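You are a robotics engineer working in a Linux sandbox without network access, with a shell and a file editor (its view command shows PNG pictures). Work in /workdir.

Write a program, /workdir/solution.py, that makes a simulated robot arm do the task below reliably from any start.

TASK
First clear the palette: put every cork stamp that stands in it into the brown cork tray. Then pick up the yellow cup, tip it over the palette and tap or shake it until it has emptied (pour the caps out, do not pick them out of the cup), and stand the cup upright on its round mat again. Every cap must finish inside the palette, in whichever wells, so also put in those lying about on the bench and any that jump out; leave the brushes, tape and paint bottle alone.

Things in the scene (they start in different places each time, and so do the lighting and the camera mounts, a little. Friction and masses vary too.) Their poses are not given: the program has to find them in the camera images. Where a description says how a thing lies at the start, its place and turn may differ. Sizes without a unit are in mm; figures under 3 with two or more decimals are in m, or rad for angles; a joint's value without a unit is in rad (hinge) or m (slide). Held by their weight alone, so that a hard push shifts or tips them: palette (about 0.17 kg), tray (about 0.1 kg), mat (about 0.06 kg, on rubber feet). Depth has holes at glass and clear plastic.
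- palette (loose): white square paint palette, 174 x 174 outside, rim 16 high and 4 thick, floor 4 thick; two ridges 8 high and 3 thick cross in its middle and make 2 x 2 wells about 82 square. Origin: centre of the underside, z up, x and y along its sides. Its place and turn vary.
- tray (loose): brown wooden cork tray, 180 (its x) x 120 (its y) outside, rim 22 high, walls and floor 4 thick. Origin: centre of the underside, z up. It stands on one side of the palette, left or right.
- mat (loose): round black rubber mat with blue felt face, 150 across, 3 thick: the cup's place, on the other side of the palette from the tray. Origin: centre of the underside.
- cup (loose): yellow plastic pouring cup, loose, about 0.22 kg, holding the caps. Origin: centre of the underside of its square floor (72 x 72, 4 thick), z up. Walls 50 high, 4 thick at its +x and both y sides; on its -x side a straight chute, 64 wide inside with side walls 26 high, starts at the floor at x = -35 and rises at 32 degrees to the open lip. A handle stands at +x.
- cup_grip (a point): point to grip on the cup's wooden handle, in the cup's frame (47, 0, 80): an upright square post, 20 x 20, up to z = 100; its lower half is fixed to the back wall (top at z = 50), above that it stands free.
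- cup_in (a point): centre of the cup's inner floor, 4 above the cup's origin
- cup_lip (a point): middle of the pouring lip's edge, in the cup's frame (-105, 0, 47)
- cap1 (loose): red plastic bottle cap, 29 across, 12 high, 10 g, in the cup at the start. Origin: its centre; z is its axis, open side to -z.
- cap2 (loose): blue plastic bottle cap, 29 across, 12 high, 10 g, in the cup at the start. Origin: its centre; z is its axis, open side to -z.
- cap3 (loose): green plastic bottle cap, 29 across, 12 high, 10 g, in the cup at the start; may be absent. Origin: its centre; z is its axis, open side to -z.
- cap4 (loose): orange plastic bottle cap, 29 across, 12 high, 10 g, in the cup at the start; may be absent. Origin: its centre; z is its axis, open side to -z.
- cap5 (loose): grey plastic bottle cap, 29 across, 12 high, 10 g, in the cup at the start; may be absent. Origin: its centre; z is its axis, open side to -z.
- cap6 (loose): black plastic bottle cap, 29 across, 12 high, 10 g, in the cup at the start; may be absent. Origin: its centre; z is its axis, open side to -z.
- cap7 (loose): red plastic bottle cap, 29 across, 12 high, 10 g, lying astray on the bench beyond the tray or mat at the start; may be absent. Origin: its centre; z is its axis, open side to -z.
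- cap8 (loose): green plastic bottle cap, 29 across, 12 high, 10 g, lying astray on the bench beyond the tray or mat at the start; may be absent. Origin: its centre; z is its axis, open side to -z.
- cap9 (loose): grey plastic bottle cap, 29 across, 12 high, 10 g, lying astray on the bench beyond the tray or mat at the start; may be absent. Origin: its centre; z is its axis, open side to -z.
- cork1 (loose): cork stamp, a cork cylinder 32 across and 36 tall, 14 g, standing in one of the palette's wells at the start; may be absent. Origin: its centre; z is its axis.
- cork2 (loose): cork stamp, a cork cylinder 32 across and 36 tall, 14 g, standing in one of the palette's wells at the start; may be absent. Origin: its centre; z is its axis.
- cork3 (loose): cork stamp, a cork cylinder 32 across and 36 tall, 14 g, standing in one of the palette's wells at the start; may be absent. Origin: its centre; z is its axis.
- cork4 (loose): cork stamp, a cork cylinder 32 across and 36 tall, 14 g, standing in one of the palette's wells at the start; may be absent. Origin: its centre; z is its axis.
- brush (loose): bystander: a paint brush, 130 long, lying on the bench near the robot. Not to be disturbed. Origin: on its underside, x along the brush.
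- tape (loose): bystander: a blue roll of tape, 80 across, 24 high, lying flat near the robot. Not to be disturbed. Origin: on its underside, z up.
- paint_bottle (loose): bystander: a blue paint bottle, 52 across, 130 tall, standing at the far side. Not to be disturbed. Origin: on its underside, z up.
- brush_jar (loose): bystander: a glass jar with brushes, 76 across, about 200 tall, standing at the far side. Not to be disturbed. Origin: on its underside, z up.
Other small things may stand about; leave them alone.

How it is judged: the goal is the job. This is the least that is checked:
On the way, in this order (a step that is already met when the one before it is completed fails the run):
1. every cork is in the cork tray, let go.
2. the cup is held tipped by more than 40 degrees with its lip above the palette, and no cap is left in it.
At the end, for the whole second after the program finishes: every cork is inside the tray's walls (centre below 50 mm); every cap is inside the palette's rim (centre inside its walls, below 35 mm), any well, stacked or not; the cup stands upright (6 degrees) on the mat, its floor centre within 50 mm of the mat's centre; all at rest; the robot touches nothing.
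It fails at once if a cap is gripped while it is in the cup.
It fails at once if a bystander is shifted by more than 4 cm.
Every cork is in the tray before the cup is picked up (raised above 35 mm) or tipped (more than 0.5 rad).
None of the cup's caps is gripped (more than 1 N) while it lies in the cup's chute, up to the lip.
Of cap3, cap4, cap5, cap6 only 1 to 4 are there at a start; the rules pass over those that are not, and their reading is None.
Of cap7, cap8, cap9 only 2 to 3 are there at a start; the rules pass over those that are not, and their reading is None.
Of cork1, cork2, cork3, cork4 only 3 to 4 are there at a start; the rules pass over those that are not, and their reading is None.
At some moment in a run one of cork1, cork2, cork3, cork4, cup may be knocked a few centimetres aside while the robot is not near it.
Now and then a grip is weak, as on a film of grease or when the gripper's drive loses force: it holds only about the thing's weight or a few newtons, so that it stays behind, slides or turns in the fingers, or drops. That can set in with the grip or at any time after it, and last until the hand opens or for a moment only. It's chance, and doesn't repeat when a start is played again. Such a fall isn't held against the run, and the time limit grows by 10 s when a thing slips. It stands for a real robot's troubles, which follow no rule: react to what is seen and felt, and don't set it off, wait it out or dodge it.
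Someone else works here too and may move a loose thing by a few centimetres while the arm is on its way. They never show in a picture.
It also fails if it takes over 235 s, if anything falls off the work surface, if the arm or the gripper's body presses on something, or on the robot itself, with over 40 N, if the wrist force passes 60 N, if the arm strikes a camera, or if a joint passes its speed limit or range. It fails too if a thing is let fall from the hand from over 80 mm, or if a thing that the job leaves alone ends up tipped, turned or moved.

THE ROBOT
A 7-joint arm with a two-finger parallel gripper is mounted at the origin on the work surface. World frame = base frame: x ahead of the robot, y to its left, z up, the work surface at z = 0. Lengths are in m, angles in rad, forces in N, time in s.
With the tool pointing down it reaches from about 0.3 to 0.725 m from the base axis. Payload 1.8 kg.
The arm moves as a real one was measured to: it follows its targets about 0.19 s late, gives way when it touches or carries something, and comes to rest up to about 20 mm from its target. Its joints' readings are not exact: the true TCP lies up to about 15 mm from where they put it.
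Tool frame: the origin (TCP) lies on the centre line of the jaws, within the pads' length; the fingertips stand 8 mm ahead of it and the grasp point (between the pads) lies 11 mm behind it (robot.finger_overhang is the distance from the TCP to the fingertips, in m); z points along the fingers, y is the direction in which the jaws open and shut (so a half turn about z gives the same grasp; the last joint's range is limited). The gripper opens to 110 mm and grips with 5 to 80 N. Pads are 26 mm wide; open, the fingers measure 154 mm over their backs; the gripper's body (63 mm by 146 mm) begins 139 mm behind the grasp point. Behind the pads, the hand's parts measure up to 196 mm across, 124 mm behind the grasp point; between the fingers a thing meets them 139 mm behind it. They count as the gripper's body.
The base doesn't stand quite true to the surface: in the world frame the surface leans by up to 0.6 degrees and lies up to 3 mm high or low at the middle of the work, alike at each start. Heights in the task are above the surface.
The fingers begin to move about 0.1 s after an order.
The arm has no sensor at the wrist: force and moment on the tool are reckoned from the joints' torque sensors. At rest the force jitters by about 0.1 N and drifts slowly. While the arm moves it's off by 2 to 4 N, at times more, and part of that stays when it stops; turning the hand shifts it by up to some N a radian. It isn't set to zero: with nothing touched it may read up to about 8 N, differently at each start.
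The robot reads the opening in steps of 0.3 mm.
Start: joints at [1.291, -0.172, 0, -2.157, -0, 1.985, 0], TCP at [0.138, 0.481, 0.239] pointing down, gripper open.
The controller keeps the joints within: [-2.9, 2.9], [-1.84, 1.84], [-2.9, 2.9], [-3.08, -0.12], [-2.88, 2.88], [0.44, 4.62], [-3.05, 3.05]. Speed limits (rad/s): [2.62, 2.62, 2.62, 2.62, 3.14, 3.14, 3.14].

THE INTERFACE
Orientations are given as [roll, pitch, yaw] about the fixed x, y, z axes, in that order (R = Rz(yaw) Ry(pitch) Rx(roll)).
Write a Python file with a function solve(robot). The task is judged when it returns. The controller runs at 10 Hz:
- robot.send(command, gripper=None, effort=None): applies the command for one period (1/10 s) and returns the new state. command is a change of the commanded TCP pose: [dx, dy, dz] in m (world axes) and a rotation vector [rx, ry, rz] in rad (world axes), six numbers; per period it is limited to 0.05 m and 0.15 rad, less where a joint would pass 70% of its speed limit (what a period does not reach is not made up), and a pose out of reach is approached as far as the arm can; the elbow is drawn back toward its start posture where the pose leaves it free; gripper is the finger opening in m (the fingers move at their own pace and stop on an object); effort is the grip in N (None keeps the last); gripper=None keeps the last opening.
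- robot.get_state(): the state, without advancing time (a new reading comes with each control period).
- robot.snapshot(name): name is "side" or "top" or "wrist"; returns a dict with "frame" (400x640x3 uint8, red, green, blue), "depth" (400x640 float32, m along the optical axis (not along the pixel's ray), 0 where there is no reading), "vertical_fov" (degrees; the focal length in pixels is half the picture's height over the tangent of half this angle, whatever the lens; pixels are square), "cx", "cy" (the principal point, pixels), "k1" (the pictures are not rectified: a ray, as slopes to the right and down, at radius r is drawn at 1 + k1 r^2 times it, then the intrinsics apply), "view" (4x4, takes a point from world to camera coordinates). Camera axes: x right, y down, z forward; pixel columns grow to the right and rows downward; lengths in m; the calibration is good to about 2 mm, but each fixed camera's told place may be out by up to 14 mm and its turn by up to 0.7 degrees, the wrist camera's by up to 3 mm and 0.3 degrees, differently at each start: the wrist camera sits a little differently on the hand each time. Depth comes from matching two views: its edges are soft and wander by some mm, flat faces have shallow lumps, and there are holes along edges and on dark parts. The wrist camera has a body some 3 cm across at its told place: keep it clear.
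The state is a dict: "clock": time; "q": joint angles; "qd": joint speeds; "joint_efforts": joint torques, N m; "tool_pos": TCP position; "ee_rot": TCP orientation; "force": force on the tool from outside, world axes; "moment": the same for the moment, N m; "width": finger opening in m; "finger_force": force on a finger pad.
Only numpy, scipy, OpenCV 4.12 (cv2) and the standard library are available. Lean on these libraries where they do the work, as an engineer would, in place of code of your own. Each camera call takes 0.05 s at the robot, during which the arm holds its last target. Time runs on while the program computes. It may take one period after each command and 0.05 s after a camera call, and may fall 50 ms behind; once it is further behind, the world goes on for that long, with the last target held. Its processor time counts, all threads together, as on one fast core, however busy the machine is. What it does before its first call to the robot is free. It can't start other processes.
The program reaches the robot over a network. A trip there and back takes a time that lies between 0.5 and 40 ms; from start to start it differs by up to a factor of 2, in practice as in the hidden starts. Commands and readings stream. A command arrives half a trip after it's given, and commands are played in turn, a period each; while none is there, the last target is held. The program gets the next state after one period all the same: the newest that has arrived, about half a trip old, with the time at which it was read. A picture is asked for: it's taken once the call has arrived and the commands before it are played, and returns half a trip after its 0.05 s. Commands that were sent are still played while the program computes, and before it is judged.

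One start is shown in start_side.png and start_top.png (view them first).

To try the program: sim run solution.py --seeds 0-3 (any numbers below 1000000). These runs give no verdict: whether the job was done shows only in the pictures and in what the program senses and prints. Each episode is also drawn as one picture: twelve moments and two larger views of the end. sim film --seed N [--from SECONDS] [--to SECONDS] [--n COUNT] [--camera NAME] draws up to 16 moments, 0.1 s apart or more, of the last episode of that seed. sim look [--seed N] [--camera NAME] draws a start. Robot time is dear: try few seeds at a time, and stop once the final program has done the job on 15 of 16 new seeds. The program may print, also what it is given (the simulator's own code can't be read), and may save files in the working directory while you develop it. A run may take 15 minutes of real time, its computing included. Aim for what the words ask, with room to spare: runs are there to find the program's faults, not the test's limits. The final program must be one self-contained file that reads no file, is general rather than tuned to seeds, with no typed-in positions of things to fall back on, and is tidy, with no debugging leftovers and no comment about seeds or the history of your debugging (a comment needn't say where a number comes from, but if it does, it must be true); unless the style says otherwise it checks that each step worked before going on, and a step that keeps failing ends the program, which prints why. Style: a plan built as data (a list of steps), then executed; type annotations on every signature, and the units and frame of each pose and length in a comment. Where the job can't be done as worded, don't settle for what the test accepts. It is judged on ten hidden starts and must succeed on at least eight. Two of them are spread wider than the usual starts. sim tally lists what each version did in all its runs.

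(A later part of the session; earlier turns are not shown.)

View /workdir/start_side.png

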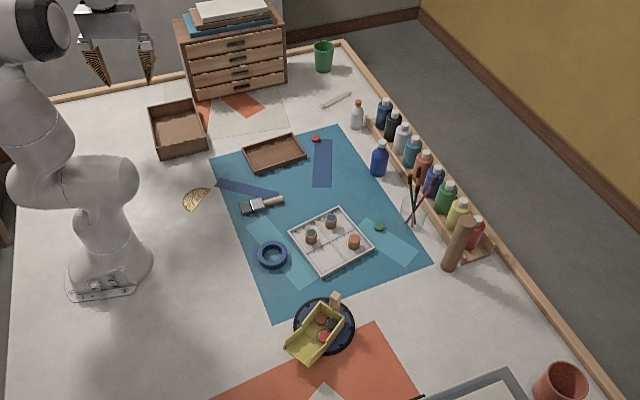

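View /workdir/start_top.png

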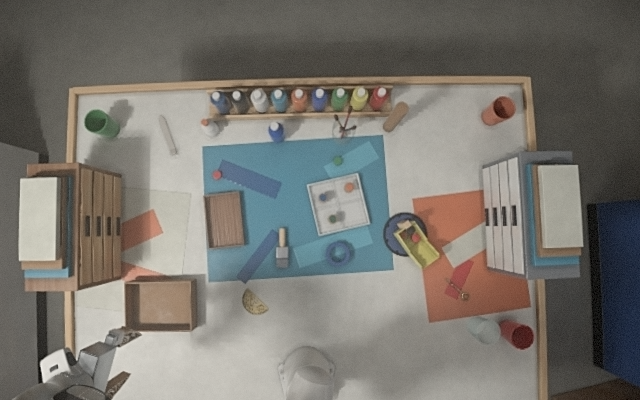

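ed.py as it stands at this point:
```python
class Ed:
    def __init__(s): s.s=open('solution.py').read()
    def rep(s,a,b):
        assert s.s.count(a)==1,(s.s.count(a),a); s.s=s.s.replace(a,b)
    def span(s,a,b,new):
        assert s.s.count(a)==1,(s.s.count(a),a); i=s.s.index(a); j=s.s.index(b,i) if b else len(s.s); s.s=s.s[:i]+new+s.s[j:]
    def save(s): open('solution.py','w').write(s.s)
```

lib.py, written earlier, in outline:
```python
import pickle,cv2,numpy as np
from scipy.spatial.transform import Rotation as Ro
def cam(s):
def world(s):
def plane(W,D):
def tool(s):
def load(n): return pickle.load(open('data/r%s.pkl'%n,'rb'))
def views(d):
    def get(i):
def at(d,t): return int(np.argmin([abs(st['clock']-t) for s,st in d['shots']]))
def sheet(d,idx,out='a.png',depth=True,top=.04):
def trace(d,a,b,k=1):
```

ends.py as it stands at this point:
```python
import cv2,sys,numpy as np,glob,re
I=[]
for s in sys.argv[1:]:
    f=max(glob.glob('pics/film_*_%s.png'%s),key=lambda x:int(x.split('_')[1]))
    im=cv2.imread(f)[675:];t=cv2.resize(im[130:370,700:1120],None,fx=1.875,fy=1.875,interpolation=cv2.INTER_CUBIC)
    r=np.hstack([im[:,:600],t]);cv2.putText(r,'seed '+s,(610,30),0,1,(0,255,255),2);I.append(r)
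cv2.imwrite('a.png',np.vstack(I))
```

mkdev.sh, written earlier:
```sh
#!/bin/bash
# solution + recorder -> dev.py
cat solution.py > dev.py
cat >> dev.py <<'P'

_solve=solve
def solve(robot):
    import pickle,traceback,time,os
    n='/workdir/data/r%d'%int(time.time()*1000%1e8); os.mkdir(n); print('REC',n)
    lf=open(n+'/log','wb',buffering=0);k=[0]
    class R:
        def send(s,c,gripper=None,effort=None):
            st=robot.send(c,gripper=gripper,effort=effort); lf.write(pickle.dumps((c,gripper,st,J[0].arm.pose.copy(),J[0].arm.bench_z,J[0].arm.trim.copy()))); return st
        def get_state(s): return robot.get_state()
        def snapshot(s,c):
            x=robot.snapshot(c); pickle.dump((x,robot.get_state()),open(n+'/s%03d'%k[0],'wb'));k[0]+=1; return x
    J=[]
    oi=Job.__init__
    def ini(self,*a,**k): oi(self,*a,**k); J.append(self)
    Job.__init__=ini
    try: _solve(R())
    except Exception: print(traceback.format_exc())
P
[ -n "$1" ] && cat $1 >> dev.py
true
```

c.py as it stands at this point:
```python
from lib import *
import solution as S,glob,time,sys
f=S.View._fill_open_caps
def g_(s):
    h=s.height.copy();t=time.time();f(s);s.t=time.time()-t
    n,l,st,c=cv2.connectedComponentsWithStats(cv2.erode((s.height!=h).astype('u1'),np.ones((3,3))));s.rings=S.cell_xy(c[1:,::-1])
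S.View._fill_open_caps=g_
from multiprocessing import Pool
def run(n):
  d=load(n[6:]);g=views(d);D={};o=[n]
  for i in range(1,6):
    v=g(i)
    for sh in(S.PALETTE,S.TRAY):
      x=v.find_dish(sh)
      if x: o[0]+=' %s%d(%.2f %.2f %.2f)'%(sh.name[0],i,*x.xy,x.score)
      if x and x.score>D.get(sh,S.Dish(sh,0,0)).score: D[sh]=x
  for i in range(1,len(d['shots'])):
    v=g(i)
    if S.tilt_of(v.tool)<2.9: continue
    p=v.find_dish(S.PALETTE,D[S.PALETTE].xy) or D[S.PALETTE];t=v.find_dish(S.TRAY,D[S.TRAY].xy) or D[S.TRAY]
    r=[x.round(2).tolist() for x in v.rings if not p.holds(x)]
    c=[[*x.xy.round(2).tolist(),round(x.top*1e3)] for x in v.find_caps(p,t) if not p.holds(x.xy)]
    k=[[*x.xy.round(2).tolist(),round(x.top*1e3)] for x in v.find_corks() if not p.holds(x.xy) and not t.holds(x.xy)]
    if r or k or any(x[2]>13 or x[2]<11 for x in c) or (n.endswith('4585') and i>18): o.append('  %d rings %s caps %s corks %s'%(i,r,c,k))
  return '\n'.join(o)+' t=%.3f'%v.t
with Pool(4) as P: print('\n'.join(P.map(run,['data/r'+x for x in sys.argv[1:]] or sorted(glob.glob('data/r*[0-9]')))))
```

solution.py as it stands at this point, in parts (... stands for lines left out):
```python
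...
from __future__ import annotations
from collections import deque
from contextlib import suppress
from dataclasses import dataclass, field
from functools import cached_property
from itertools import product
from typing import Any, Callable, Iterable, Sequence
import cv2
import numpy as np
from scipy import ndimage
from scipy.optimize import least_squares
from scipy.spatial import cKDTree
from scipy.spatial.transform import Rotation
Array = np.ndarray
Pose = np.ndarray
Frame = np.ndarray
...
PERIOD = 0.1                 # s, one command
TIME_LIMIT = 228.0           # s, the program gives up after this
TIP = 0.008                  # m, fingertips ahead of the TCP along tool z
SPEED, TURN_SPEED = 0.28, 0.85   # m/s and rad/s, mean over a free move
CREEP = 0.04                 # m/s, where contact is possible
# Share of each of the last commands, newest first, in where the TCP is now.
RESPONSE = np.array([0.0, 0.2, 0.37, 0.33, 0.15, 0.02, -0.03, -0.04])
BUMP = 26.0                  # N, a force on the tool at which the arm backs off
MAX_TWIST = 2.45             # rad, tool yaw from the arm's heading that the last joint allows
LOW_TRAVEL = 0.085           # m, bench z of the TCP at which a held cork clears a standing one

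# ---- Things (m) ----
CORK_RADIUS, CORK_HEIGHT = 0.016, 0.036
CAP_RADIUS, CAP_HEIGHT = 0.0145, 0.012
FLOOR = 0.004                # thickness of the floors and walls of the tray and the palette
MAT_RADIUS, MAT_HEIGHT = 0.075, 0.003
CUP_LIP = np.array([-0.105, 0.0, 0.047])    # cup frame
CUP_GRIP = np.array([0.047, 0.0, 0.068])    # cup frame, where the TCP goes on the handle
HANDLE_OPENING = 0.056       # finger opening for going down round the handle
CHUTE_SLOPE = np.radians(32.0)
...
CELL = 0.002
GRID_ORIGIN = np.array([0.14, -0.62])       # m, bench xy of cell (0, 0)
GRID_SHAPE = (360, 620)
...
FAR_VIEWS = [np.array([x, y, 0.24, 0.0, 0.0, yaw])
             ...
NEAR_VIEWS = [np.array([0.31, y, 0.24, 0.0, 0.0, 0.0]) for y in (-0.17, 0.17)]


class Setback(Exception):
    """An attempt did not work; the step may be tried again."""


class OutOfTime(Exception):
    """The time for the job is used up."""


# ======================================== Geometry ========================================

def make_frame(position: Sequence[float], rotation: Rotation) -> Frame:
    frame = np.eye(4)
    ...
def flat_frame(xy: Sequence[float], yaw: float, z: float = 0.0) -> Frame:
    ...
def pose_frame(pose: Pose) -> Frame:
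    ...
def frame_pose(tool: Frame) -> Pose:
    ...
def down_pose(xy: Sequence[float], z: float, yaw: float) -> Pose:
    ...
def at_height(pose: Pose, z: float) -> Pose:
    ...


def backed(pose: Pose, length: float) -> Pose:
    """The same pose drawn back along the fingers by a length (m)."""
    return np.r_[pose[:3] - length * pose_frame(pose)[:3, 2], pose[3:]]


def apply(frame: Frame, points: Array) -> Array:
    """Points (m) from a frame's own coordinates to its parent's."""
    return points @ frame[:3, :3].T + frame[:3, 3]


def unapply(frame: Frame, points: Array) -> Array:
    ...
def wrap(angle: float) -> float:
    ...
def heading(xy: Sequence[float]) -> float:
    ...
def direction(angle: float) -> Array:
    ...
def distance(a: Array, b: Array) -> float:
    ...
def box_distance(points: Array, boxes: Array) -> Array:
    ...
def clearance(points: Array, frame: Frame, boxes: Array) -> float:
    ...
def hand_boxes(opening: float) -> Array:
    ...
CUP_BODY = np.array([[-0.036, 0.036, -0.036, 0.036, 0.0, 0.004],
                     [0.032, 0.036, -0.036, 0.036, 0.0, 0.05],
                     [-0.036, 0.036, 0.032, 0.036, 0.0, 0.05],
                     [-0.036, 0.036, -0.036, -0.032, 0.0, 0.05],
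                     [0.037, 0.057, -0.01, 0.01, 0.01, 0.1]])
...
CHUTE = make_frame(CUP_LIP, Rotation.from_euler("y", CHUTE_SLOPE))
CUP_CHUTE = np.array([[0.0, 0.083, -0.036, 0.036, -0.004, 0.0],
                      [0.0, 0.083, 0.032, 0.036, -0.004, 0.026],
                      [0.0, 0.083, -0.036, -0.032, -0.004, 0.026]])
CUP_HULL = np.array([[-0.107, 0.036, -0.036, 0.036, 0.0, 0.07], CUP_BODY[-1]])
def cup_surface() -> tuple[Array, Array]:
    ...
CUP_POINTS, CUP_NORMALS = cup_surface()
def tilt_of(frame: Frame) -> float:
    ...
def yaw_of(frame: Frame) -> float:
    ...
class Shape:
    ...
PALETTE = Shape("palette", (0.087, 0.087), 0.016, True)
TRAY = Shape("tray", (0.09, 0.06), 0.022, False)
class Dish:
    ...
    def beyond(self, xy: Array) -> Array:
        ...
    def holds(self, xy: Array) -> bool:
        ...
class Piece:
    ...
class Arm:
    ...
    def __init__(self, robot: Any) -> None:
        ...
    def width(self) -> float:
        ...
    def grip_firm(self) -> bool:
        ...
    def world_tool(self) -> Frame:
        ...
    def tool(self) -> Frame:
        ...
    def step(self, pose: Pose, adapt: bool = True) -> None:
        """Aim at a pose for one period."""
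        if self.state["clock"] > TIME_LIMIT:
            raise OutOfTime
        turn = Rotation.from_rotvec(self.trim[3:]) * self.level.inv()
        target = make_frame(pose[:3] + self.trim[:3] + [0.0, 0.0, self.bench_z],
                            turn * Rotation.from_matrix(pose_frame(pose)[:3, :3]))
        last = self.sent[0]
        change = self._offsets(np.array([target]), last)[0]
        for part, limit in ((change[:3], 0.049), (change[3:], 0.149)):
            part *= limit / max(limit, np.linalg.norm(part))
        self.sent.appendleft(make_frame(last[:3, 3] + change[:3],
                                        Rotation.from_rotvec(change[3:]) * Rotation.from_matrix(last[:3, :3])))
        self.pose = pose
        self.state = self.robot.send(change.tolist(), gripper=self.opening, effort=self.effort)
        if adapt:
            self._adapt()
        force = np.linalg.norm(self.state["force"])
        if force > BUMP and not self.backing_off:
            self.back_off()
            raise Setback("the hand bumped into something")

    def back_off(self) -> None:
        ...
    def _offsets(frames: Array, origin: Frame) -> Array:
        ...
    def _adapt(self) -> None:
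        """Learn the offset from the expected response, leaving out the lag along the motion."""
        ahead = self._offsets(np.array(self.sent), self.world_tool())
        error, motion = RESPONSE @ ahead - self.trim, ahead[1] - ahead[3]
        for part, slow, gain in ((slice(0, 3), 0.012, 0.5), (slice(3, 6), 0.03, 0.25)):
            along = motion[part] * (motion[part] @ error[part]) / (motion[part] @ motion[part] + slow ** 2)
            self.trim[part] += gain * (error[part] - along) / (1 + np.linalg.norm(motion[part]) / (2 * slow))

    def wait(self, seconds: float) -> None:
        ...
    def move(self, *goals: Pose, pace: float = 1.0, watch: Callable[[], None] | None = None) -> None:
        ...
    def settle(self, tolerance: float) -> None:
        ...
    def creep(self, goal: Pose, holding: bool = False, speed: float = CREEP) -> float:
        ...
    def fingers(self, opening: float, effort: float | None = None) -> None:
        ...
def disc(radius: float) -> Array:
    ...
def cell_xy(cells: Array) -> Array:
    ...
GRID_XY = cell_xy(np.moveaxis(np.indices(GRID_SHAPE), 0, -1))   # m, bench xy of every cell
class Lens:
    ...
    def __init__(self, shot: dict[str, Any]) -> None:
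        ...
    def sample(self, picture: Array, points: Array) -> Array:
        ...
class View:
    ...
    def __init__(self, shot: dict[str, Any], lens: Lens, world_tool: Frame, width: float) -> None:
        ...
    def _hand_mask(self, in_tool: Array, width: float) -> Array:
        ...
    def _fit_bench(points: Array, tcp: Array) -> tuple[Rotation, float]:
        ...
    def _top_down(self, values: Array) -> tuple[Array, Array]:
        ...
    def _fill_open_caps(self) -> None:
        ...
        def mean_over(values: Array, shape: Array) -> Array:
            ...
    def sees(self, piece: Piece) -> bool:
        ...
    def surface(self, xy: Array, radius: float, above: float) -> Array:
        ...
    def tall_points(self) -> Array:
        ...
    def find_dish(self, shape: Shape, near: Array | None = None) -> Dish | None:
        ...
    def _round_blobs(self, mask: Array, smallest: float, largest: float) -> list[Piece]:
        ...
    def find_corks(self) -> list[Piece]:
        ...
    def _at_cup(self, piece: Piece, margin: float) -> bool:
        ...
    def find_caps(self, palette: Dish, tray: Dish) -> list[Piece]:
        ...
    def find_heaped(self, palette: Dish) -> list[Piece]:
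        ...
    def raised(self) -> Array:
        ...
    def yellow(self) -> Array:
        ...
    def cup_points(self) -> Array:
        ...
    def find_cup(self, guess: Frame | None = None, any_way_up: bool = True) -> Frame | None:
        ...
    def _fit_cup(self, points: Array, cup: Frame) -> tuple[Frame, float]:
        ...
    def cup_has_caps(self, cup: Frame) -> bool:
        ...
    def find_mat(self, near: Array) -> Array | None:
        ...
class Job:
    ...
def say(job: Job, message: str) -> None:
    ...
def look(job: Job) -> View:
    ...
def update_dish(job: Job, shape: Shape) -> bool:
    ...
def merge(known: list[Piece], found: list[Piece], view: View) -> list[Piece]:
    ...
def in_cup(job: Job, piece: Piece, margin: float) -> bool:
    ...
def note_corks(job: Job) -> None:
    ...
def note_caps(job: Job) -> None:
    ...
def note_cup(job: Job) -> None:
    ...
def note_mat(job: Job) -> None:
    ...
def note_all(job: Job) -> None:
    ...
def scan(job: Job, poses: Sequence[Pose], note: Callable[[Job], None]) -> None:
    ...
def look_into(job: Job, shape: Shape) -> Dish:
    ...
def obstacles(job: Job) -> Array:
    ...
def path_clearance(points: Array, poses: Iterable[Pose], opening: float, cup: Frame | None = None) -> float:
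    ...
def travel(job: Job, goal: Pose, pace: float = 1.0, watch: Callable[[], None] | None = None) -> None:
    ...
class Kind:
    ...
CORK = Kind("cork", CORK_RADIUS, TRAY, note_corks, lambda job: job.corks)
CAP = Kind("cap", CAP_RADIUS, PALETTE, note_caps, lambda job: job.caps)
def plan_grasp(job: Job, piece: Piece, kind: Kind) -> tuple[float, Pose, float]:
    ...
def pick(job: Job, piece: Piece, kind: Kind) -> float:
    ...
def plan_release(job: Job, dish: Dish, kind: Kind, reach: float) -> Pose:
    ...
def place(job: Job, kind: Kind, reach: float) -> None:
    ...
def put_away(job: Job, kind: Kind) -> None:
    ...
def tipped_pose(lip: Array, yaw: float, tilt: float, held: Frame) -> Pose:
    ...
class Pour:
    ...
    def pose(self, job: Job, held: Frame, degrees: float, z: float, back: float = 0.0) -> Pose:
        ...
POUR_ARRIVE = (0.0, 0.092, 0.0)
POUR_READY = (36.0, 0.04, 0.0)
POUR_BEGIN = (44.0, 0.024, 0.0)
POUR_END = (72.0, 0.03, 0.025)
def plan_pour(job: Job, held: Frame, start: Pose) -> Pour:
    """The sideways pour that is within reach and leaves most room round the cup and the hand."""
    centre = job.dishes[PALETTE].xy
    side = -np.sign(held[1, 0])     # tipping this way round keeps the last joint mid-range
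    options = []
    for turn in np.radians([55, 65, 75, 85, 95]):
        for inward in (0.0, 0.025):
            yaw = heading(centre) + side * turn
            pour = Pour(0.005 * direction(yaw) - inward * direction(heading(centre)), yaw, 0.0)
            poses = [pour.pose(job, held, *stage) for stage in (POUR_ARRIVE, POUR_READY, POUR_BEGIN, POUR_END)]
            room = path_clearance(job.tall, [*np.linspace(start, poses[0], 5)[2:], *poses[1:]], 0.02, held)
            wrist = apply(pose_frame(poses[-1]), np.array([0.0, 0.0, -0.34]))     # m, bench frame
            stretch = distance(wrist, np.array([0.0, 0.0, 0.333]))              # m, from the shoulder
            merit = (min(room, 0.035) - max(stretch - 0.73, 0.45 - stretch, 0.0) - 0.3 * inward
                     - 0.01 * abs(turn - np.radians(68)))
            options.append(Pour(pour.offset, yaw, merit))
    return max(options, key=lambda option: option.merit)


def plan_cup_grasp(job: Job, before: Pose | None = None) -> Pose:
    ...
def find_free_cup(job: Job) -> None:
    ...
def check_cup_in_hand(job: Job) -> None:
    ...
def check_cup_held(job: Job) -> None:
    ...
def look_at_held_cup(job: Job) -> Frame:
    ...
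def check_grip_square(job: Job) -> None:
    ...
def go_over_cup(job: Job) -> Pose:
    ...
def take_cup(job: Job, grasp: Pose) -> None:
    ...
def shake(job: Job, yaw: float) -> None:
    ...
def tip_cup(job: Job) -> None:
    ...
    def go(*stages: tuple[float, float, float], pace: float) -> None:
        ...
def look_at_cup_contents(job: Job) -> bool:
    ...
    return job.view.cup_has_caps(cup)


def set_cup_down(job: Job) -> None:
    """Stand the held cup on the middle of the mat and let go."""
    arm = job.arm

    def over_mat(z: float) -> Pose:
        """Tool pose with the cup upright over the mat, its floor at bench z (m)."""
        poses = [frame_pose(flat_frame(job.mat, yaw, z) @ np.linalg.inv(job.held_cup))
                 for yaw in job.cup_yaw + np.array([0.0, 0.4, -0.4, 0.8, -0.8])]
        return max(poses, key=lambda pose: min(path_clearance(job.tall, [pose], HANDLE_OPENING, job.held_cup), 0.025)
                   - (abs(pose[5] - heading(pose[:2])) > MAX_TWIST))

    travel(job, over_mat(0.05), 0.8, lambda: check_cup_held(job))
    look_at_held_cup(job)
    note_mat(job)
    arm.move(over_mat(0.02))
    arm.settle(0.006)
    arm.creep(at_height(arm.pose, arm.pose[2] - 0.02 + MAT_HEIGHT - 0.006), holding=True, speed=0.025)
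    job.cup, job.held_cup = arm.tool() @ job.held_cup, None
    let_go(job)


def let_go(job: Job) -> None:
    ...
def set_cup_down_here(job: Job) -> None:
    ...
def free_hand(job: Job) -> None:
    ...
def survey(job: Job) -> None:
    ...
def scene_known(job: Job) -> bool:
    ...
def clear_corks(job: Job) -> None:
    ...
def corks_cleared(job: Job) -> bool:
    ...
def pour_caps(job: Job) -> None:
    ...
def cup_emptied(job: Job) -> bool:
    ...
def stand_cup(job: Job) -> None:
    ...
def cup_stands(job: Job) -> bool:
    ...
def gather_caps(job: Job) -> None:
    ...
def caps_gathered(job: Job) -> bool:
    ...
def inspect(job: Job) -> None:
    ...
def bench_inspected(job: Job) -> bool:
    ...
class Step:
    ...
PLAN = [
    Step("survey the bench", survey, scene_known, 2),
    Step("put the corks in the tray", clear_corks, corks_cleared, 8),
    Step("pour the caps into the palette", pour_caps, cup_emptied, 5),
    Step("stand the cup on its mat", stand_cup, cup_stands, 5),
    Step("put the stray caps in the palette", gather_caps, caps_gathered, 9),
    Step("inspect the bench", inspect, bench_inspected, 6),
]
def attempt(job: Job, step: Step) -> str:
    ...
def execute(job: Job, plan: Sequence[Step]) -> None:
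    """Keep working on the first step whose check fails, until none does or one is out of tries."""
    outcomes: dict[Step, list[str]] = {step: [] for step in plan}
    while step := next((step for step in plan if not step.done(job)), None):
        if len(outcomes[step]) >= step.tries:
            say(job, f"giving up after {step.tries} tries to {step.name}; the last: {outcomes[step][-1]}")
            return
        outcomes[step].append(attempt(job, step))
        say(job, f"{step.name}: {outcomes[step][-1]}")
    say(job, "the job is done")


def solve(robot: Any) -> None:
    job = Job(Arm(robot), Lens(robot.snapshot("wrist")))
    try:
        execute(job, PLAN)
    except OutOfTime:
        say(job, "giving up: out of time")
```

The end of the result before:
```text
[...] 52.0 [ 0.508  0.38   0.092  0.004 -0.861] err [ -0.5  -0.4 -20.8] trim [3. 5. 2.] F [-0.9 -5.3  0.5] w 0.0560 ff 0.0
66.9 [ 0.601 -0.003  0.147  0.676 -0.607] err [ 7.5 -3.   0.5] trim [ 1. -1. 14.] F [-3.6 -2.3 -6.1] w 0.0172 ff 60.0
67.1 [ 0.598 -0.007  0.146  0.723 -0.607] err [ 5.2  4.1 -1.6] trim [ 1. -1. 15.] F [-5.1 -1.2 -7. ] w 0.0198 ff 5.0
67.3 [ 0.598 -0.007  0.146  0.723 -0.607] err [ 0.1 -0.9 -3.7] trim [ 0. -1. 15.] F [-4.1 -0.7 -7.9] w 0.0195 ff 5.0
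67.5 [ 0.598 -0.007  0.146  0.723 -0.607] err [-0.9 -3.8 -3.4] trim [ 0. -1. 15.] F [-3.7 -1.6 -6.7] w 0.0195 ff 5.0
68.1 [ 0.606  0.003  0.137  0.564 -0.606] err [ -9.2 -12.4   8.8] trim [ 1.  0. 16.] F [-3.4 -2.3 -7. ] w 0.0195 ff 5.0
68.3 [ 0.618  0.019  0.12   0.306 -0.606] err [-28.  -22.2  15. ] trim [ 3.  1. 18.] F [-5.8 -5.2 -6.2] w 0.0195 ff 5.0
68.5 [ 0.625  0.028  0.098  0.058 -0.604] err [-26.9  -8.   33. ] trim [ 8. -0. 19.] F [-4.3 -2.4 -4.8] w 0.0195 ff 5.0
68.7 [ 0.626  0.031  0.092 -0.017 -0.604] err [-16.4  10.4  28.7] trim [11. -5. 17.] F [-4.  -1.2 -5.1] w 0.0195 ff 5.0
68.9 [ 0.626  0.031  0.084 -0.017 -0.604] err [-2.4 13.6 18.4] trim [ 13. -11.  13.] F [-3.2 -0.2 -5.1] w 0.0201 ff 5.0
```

```bash
cd /workdir; python3 - <<'E'
from ed import Ed
e=Ed()
e.rep("LOW_TRAVEL =","""SHOULDER = np.array([0.0, 0.0, 0.333])      # m, world frame
WRIST_BACK, WRIST_OFFSET = 0.34, 0.088      # m, wrist centre behind the TCP and beside the tool's axis
MAX_STRETCH = 0.70           # m, shoulder to wrist centre; the elbow locks straight at 0.719
LOW_TRAVEL =""")
e.rep('''class OutOfTime(Exception):
    """The time for the job is used up."""''','''class GiveUp(Exception):
    """The job cannot go on."""''')
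e.rep("            raise OutOfTime\n",'''            raise GiveUp("out of time")
        pose = within_reach(pose)
''')
e.rep('''    except OutOfTime:
        say(job, "giving up: out of time")''','''    except GiveUp as reason:
        say(job, f"giving up: {reason}")''')
e.rep('''    while step := next((step for step in plan if not step.done(job)), None):
        if len(outcomes[step]) >= step.tries:
            say(job, f"giving up after {step.tries} tries to {step.name}; the last: {outcomes[step][-1]}")
            return
''','''    while step := next((step for step in plan if not step.done(job)), None):
        if len(outcomes[step]) >= step.tries:
            raise GiveUp(f"tried {step.tries} times to {step.name}; the last time: {outcomes[step][-1]}")
''')
e.rep('''ahead[1] - ahead[3]
''','''ahead[1] - ahead[3]
        if np.linalg.norm(error[:3]) > 0.09 or np.linalg.norm(error[3:]) > 0.5:
            raise GiveUp("the arm does not follow its commands")
''')
e.rep('''def apply(''','''def stretch(pose: Pose) -> float:
    """Distance (m) from the shoulder to the wrist centre that a pose needs."""
    axis = pose_frame(pose)[:3, 2]
    arm = pose[:3] - WRIST_BACK * axis - SHOULDER
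    along = arm @ axis
    return float(np.hypot(along, np.linalg.norm(arm - along * axis) - WRIST_OFFSET))


def within_reach(pose: Pose) -> Pose:
    """The pose, drawn in toward the base if it would straighten the elbow."""
    while (excess := stretch(pose) - MAX_STRETCH) > 1e-4:
        pose = pose - np.r_[excess * direction(heading(backed(pose, WRIST_BACK)[:2])), np.zeros(4)]
    return pose


def apply(''')
e.span("            wrist = apply(pose_frame(poses[-1])","            options.append(Pour(",'''            reach = [stretch(pose) for pose in poses]
            merit = (min(room, 0.035) - max(max(reach) - 0.685, 0.4 - min(reach), 0.0) - 0.3 * inward
                     - 0.01 * abs(turn - np.radians(68)))
''')
e.span("    def over_mat(z","    travel(job, over_mat",'''    def over_mat(z: float) -> Pose:
        """Tool pose with the cup upright over the mat, its floor at bench z (m), turned as it stood."""
        options = []
        for turn in np.arange(-2.4, 2.5, 0.4):
            pose = frame_pose(flat_frame(job.mat, job.cup_yaw + turn, z) @ np.linalg.inv(job.held_cup))
            room = min(path_clearance(job.tall, [pose], HANDLE_OPENING, job.held_cup), 0.02)
            awkward = max(stretch(pose) - 0.66, 0.0) + (abs(pose[5] - heading(pose[:2])) > MAX_TWIST)
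            options.append((room - awkward - 0.012 * abs(turn) - 0.005 * abs(pose[5] - arm.pose[5]), pose))
        return max(options, key=lambda option: option[0])[1]

''')
e.rep("    arm.move(over_mat(0.02))\n","    arm.move(over_mat(0.02), watch=lambda: check_cup_held(job))\n")
e.save()
E
python3 -c "
from lib import *
import solution as S,glob
for n in sorted(glob.glob('data/r*[0-9]')):
  L=[l for l in load(n[6:])['log'] if l[2]['clock']<101];q=np.array([l[2]['q'] for l in L]);i=q[:,3].argmax();s=np.array([S.stretch(S.frame_pose(tool(l[2]))) for l in L])
  tr=np.sqrt(.3266**2+.3928**2+2*.3266*.3928*np.cos(q[:,3]+.467));m=tr>.64
  print(n,q[i,3].round(2),s[i].round(3),tr[i].round(3),np.percentile((s-tr)[m],[0,100]) if m.any() else '',s.min().round(2))"
./mkdev.sh; sim run dev.py --seeds 11-14; python3 ends.py 11 12 13 14
```

View /workdir/a.png

```text
data/r21269510 -1.47 0.631 0.631  0.34
data/r21269561 -1.42 0.639 0.639  0.34
data/r21269768 -1.59 0.61 0.61  0.37
data/r21566978 -1.46 0.634 0.634  0.37
data/r21567068 -1.31 0.656 0.657 [-0.0005 -0.0001] 0.43
data/r21567203 -1.44 0.636 0.637  0.33
data/r21567483 -0.97 0.696 0.697 [-0.0005 -0.0001] 0.36
data/r21764550 -1.28 0.661 0.661 [-0.0002 -0.0001] 0.36
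data/r21764585 -1.47 0.631 0.631  0.32
data/r21764674 -1.97 0.527 0.527  0.34
data/r22115800 -1.72 0.585 0.585  0.35
data/r22115817 -1.47 0.631 0.631  0.33
data/r22115961 -0.95 0.696 0.699 [-0.0048 -0.0013] 0.26
seed 11: ran (121.48 s, 7.96 s of it while the program computed)
  peaks (forces smoothed over 0.04 s; joint_speed as a share of its limit): {'wrist_N': 5.14, 'joint_speed': 0.56}; upsets: ['cork3 knocked at 28.9 s']
  printed:
    REC /workdir/data/r22353860
    [  6.2 s] survey the bench: done
    [ 17.7 s] put a cork in the tray
    [ 28.0 s] put a cork in the tray
    [ 38.9 s] put a cork in the tray
    [ 41.9 s] put the corks in the tray: done
    [ 62.6 s] pour the caps into the palette: done
    [ 69.0 s] stand the cup on its mat: done
    [ 79.6 s] put a cap in the palette
    [ 86.5 s] put the stray caps in the palette: the cap did not come up with the fingers
    [ 97.1 s] put a cap in the palette
    [109.9 s] put a cap in the palette
    [109.9 s] put the stray caps in the palette: done
    [119.9 s] inspect the bench: done
    [119.9 s] the job is done
seed 12: ran (120.33 s, 7.76 s of it while the program computed)
  peaks (forces smoothed over 0.04 s; joint_speed as a share of its limit): {'wrist_N': 4.29, 'joint_speed': 0.49}; upsets: ['cork2 knocked at 13.2 s']
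  printed:
    REC /workdir/data/r22354023
    [  6.2 s] survey the bench: done
    [ 17.6 s] put a cork in the tray
    [ 28.1 s] put a cork in the tray
    [ 40.5 s] put a cork in the tray
    [ 51.6 s] put a cork in the tray
    [ 55.0 s] put the corks in the tray: done
    [ 76.8 s] pour the caps into the palette: done
    [ 83.8 s] stand the cup on its mat: done
    [ 96.3 s] put a cap in the palette
    [108.6 s] put a cap in the palette
    [108.6 s] put the stray caps in the palette: done
    [118.7 s] inspect the bench: done
    [118.7 s] the job is done
seed 13: ran (142.16 s, 15.41 s of it while the program computed)
  peaks (forces smoothed over 0.04 s; joint_speed as a share of its limit): {'wrist_N': 2.05, 'joint_speed': 0.36}; upsets: ['tray was moved 32 mm at 5.3 s', 'cork1 knocked at 41.8 s']
  printed:
    REC /workdir/data/r22353859
    [  6.2 s] survey the bench: done
    [ 17.3 s] put a cork in the tray
    [ 27.4 s] put a cork in the tray
    [ 38.0 s] put a cork in the tray
    [ 41.3 s] put the corks in the tray: the check afterwards shows that there is more to do
    [ 55.4 s] put the corks in the tray: the check afterwards shows that there is more to do
    [ 69.6 s] put the corks in the tray: the check afterwards shows that there is more to do
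    [ 83.8 s] put the corks in the tray: the check afterwards shows that there is more to do
    [ 98.0 s] put the corks in the tray: the check afterwards shows that there is more to do
    [112.2 s] put the corks in the tray: the check afterwards shows that there is more to do
    [126.4 s] put the corks in the tray: the check afterwards shows that there is more to do
    [140.7 s] put the corks in the tray: the check afterwards shows that there is more to do
    [140.7 s] giving up: tried 8 times to put the corks in the tray; the last time: the check afterwards shows that there is more to do
seed 14: ran (130.52 s, 9.03 s of it while the program computed)
  peaks (forces smoothed over 0.04 s; joint_speed as a share of its limit): {'wrist_N': 4.13, 'joint_speed': 0.46}; upsets: ['cup knocked at 41.1 s']
  printed:
    REC /workdir/data/r22353872
    [  8.1 s] survey the bench: done
    [ 19.8 s] put a cork in the tray
    [ 26.6 s] put the corks in the tray: the cork did not come up with the fingers
    [ 36.6 s] put a cork in the tray
    [ 49.3 s] put a cork in the tray
    [ 52.6 s] put the corks in the tray: done
    [ 77.2 s] pour the caps into the palette: done
    [ 84.2 s] stand the cup on its mat: done
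    [ 96.0 s] put a cap in the palette
    [107.8 s] put a cap in the palette
    [118.7 s] put a cap in the palette
    [118.7 s] put the stray caps in the palette: done
    [128.9 s] inspect the bench: done
    [128.9 s] the job is done
seed 11 drawn, picture: /workdir/pics/film_25_11.png
seed 12 drawn, picture: /workdir/pics/film_25_12.png
seed 13 drawn, picture: /workdir/pics/film_25_13.png
seed 14 drawn, picture: /workdir/pics/film_25_14.png
4 run
```

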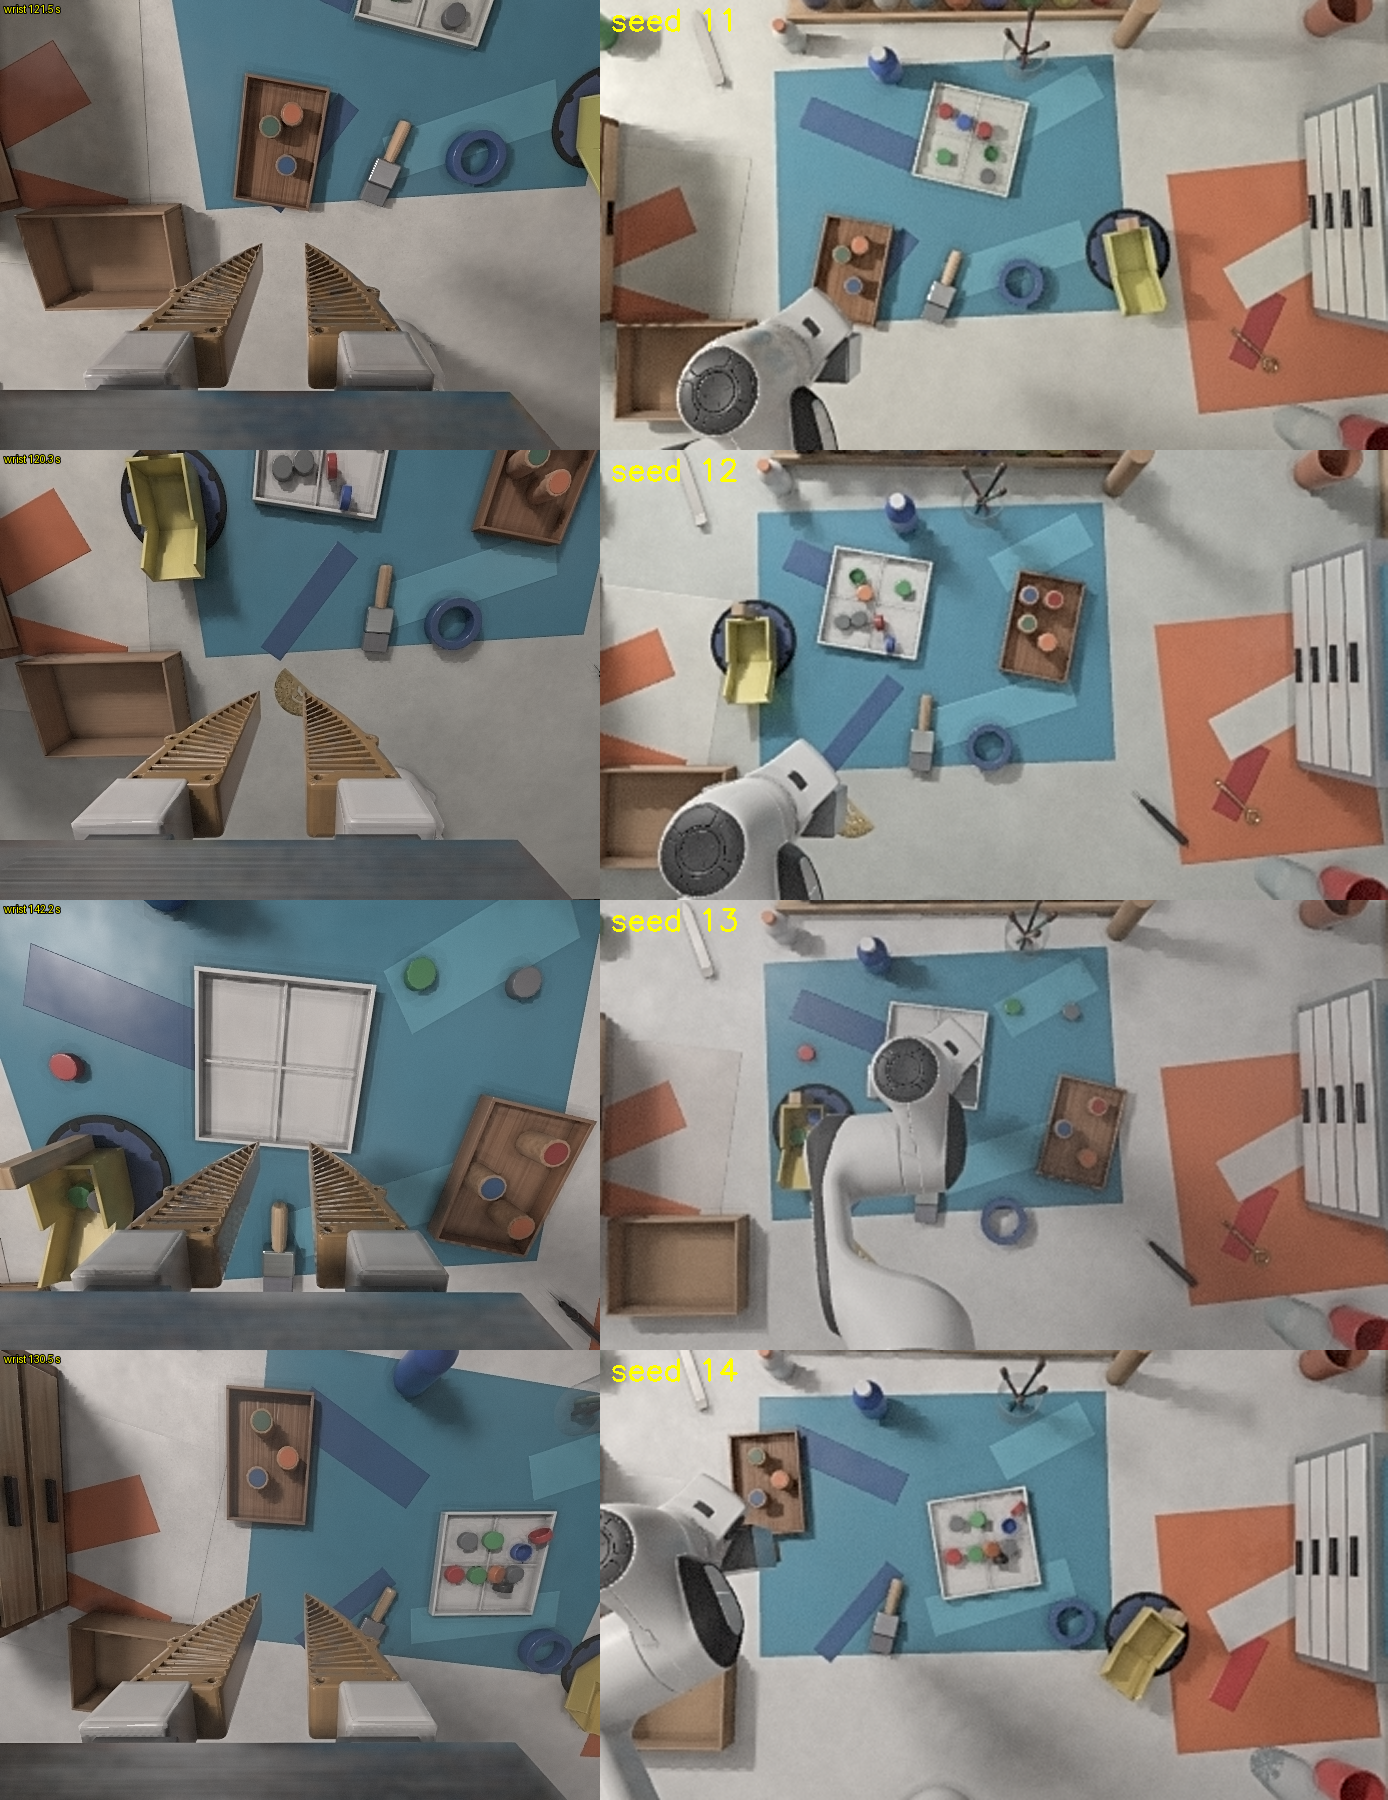

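```bash
cd /workdir; python3 -c "
from lib import *
import solution as S
d=load(22353859);g=views(d)
for i in range(1,20):
  v=g(i);a=len(v.find_corks());v.sees=lambda p:True;print(i,round(d['shots'][i][1]['clock']),S.frame_pose(v.tool).round(2),a,len(v.find_corks()))
trace(load(22353860),83.2,85.2,2);trace(load(22353872),23.5,25.2,2)
sheet(d,[at(d,39.5)])"
```

View /workdir/a.png

```text
1 2 [0.47 0.26 0.23 0.01 0.01 0.21] 3 3
2 4 [ 0.56  0.    0.24 -0.   -0.01 -0.  ] 3 3
3 6 [ 0.47 -0.25  0.24  0.02 -0.   -0.2 ] 3 3
4 8 [ 0.5  -0.01  0.11 -0.02  0.01 -0.14] 3 3
5 14 [ 0.39 -0.22  0.1   0.02 -0.01 -0.14] 0 1
6 19 [ 0.59 -0.01  0.11 -0.    0.01 -0.54] 2 2
7 24 [ 0.39 -0.2   0.1   0.03 -0.   -0.54] 1 1
8 29 [0.59 0.06 0.11 0.01 0.02 0.12] 2 2
9 34 [ 0.38 -0.24  0.1   0.02 -0.03  0.1 ] 1 2
10 39 [ 0.38 -0.22  0.1   0.01 -0.   -0.24] 2 3
11 41 [ 0.51  0.04  0.1   0.01  0.02 -0.23] 3 3
12 43 [ 0.47  0.25  0.24 -0.02  0.    0.18] 3 3
13 45 [ 0.56  0.    0.24  0.01 -0.   -0.  ] 3 3
14 47 [ 0.47 -0.25  0.24  0.02 -0.01 -0.2 ] 1 3
15 49 [ 0.31 -0.17  0.24 -0.   -0.    0.  ] 3 3
16 51 [ 0.31  0.17  0.24 -0.    0.03 -0.01] 3 3
17 54 [ 0.39 -0.24  0.1  -0.   -0.01  0.01] 2 3
18 55 [ 0.52  0.02  0.1  -0.01  0.01  0.  ] 3 3
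19 57 [ 0.47  0.25  0.24 -0.    0.    0.19] 3 3
83.3 [0.683 0.092 0.013 0.    0.544] err [ 3.5 -0.5 10.3] trim [ 7. -2.  0.] F [-2.9  1.9 -1.6] w 0.0551 ff 0.0
83.5 [0.683 0.092 0.005 0.    0.544] err [ 1.8 -0.6  8.6] trim [ 6. -2.  0.] F [-2.5  1.9 -2.1] w 0.0551 ff 0.0
83.7 [0.683 0.092 0.005 0.    0.544] err [ 1.2 -0.7  2.3] trim [ 6. -2.  0.] F [-5.2  1.8  5.2] w 0.0551 ff 3.3
83.9 [0.683 0.092 0.009 0.    0.544] err [ 1.3 -0.7 -1.6] trim [ 6. -2. -0.] F [-4.2  2.1  1.9] w 0.0551 ff 1.5
84.1 [0.683 0.092 0.009 0.    0.544] err [ 1.4 -0.7 -1.6] trim [ 6. -2. -0.] F [-4.3  2.1  2. ] w 0.0551 ff 1.5
84.3 [0.683 0.092 0.009 0.    0.544] err [ 1.3  0.4 -1.6] trim [ 6. -2. -0.] F [-3.4  3.1  0.6] w 0.0258 ff 20.5
84.5 [0.683 0.092 0.015 0.    0.544] err [ 1.6 -0.2 -7. ] trim [ 6. -2. -0.] F [-2.9  2.3 -0.6] w 0.0281 ff 1.4
84.7 [0.683 0.092 0.047 0.    0.544] err [  2.9  -1.6 -36.4] trim [ 4. -1.  1.] F [-3.8  2.7 -2.9] w 0.0284 ff 0.5
84.9 [0.683 0.092 0.079 0.    0.544] err [  6.9  -1.1 -45.1] trim [ 3. -1.  2.] F [-3.3  1.4 -3.7] w 0.0057 ff 0.0
85.1 [0.683 0.092 0.085 0.    0.544] err [  6.7  -0.8 -13.5] trim [ 1. -1.  2.] F [-3.4  2.   0.7] w 0.0006 ff 0.0
23.5 [ 0.541 -0.032  0.045  0.     0.35 ] err [0.4 0.4 9.7] trim [11. -1. -1.] F [ 1.9  1.8 -0.1] w 0.0580 ff 0.0
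23.7 [ 0.541 -0.032  0.038  0.     0.35 ] err [1.3 0.3 8.8] trim [10. -1. -1.] F [ 2.   1.3 -0.9] w 0.0580 ff 0.0
23.9 [ 0.541 -0.032  0.03   0.     0.35 ] err [2.2 0.3 8.5] trim [ 9. -1. -1.] F [1.1 1.1 0. ] w 0.0580 ff 0.0
24.1 [ 0.541 -0.032  0.026  0.     0.35 ] err [3.1 0.3 5.1] trim [ 8. -1. -1.] F [ 2.1  2.3 -0.5] w 0.0580 ff 0.0
24.3 [ 0.541 -0.032  0.026  0.     0.35 ] err [2.7 0.3 0.1] trim [ 7. -1. -1.] F [ 1.7  1.8 -1.3] w 0.0580 ff 0.0
24.5 [ 0.541 -0.032  0.026  0.     0.35 ] err [ 2.5  0.4 -0.5] trim [ 7. -1. -1.] F [ 1.3  1.6 -0.2] w 0.0284 ff 20.0
24.7 [ 0.541 -0.032  0.032  0.     0.35 ] err [ 2.5  0.5 -6. ] trim [ 7. -1. -1.] F [ 1.5  1.7 -0.9] w 0.0313 ff 1.0
24.9 [ 0.541 -0.032  0.061  0.     0.35 ] err [  3.3   0.7 -33.9] trim [ 5. -2. -0.] F [ 1.2  2.1 -1.8] w 0.0316 ff 0.5
25.1 [ 0.541 -0.032  0.084  0.     0.35 ] err [  6.2   1.4 -37.6] trim [ 4. -2. -0.] F [ 1.5  2.3 -2. ] w 0.0301 ff 0.0
```

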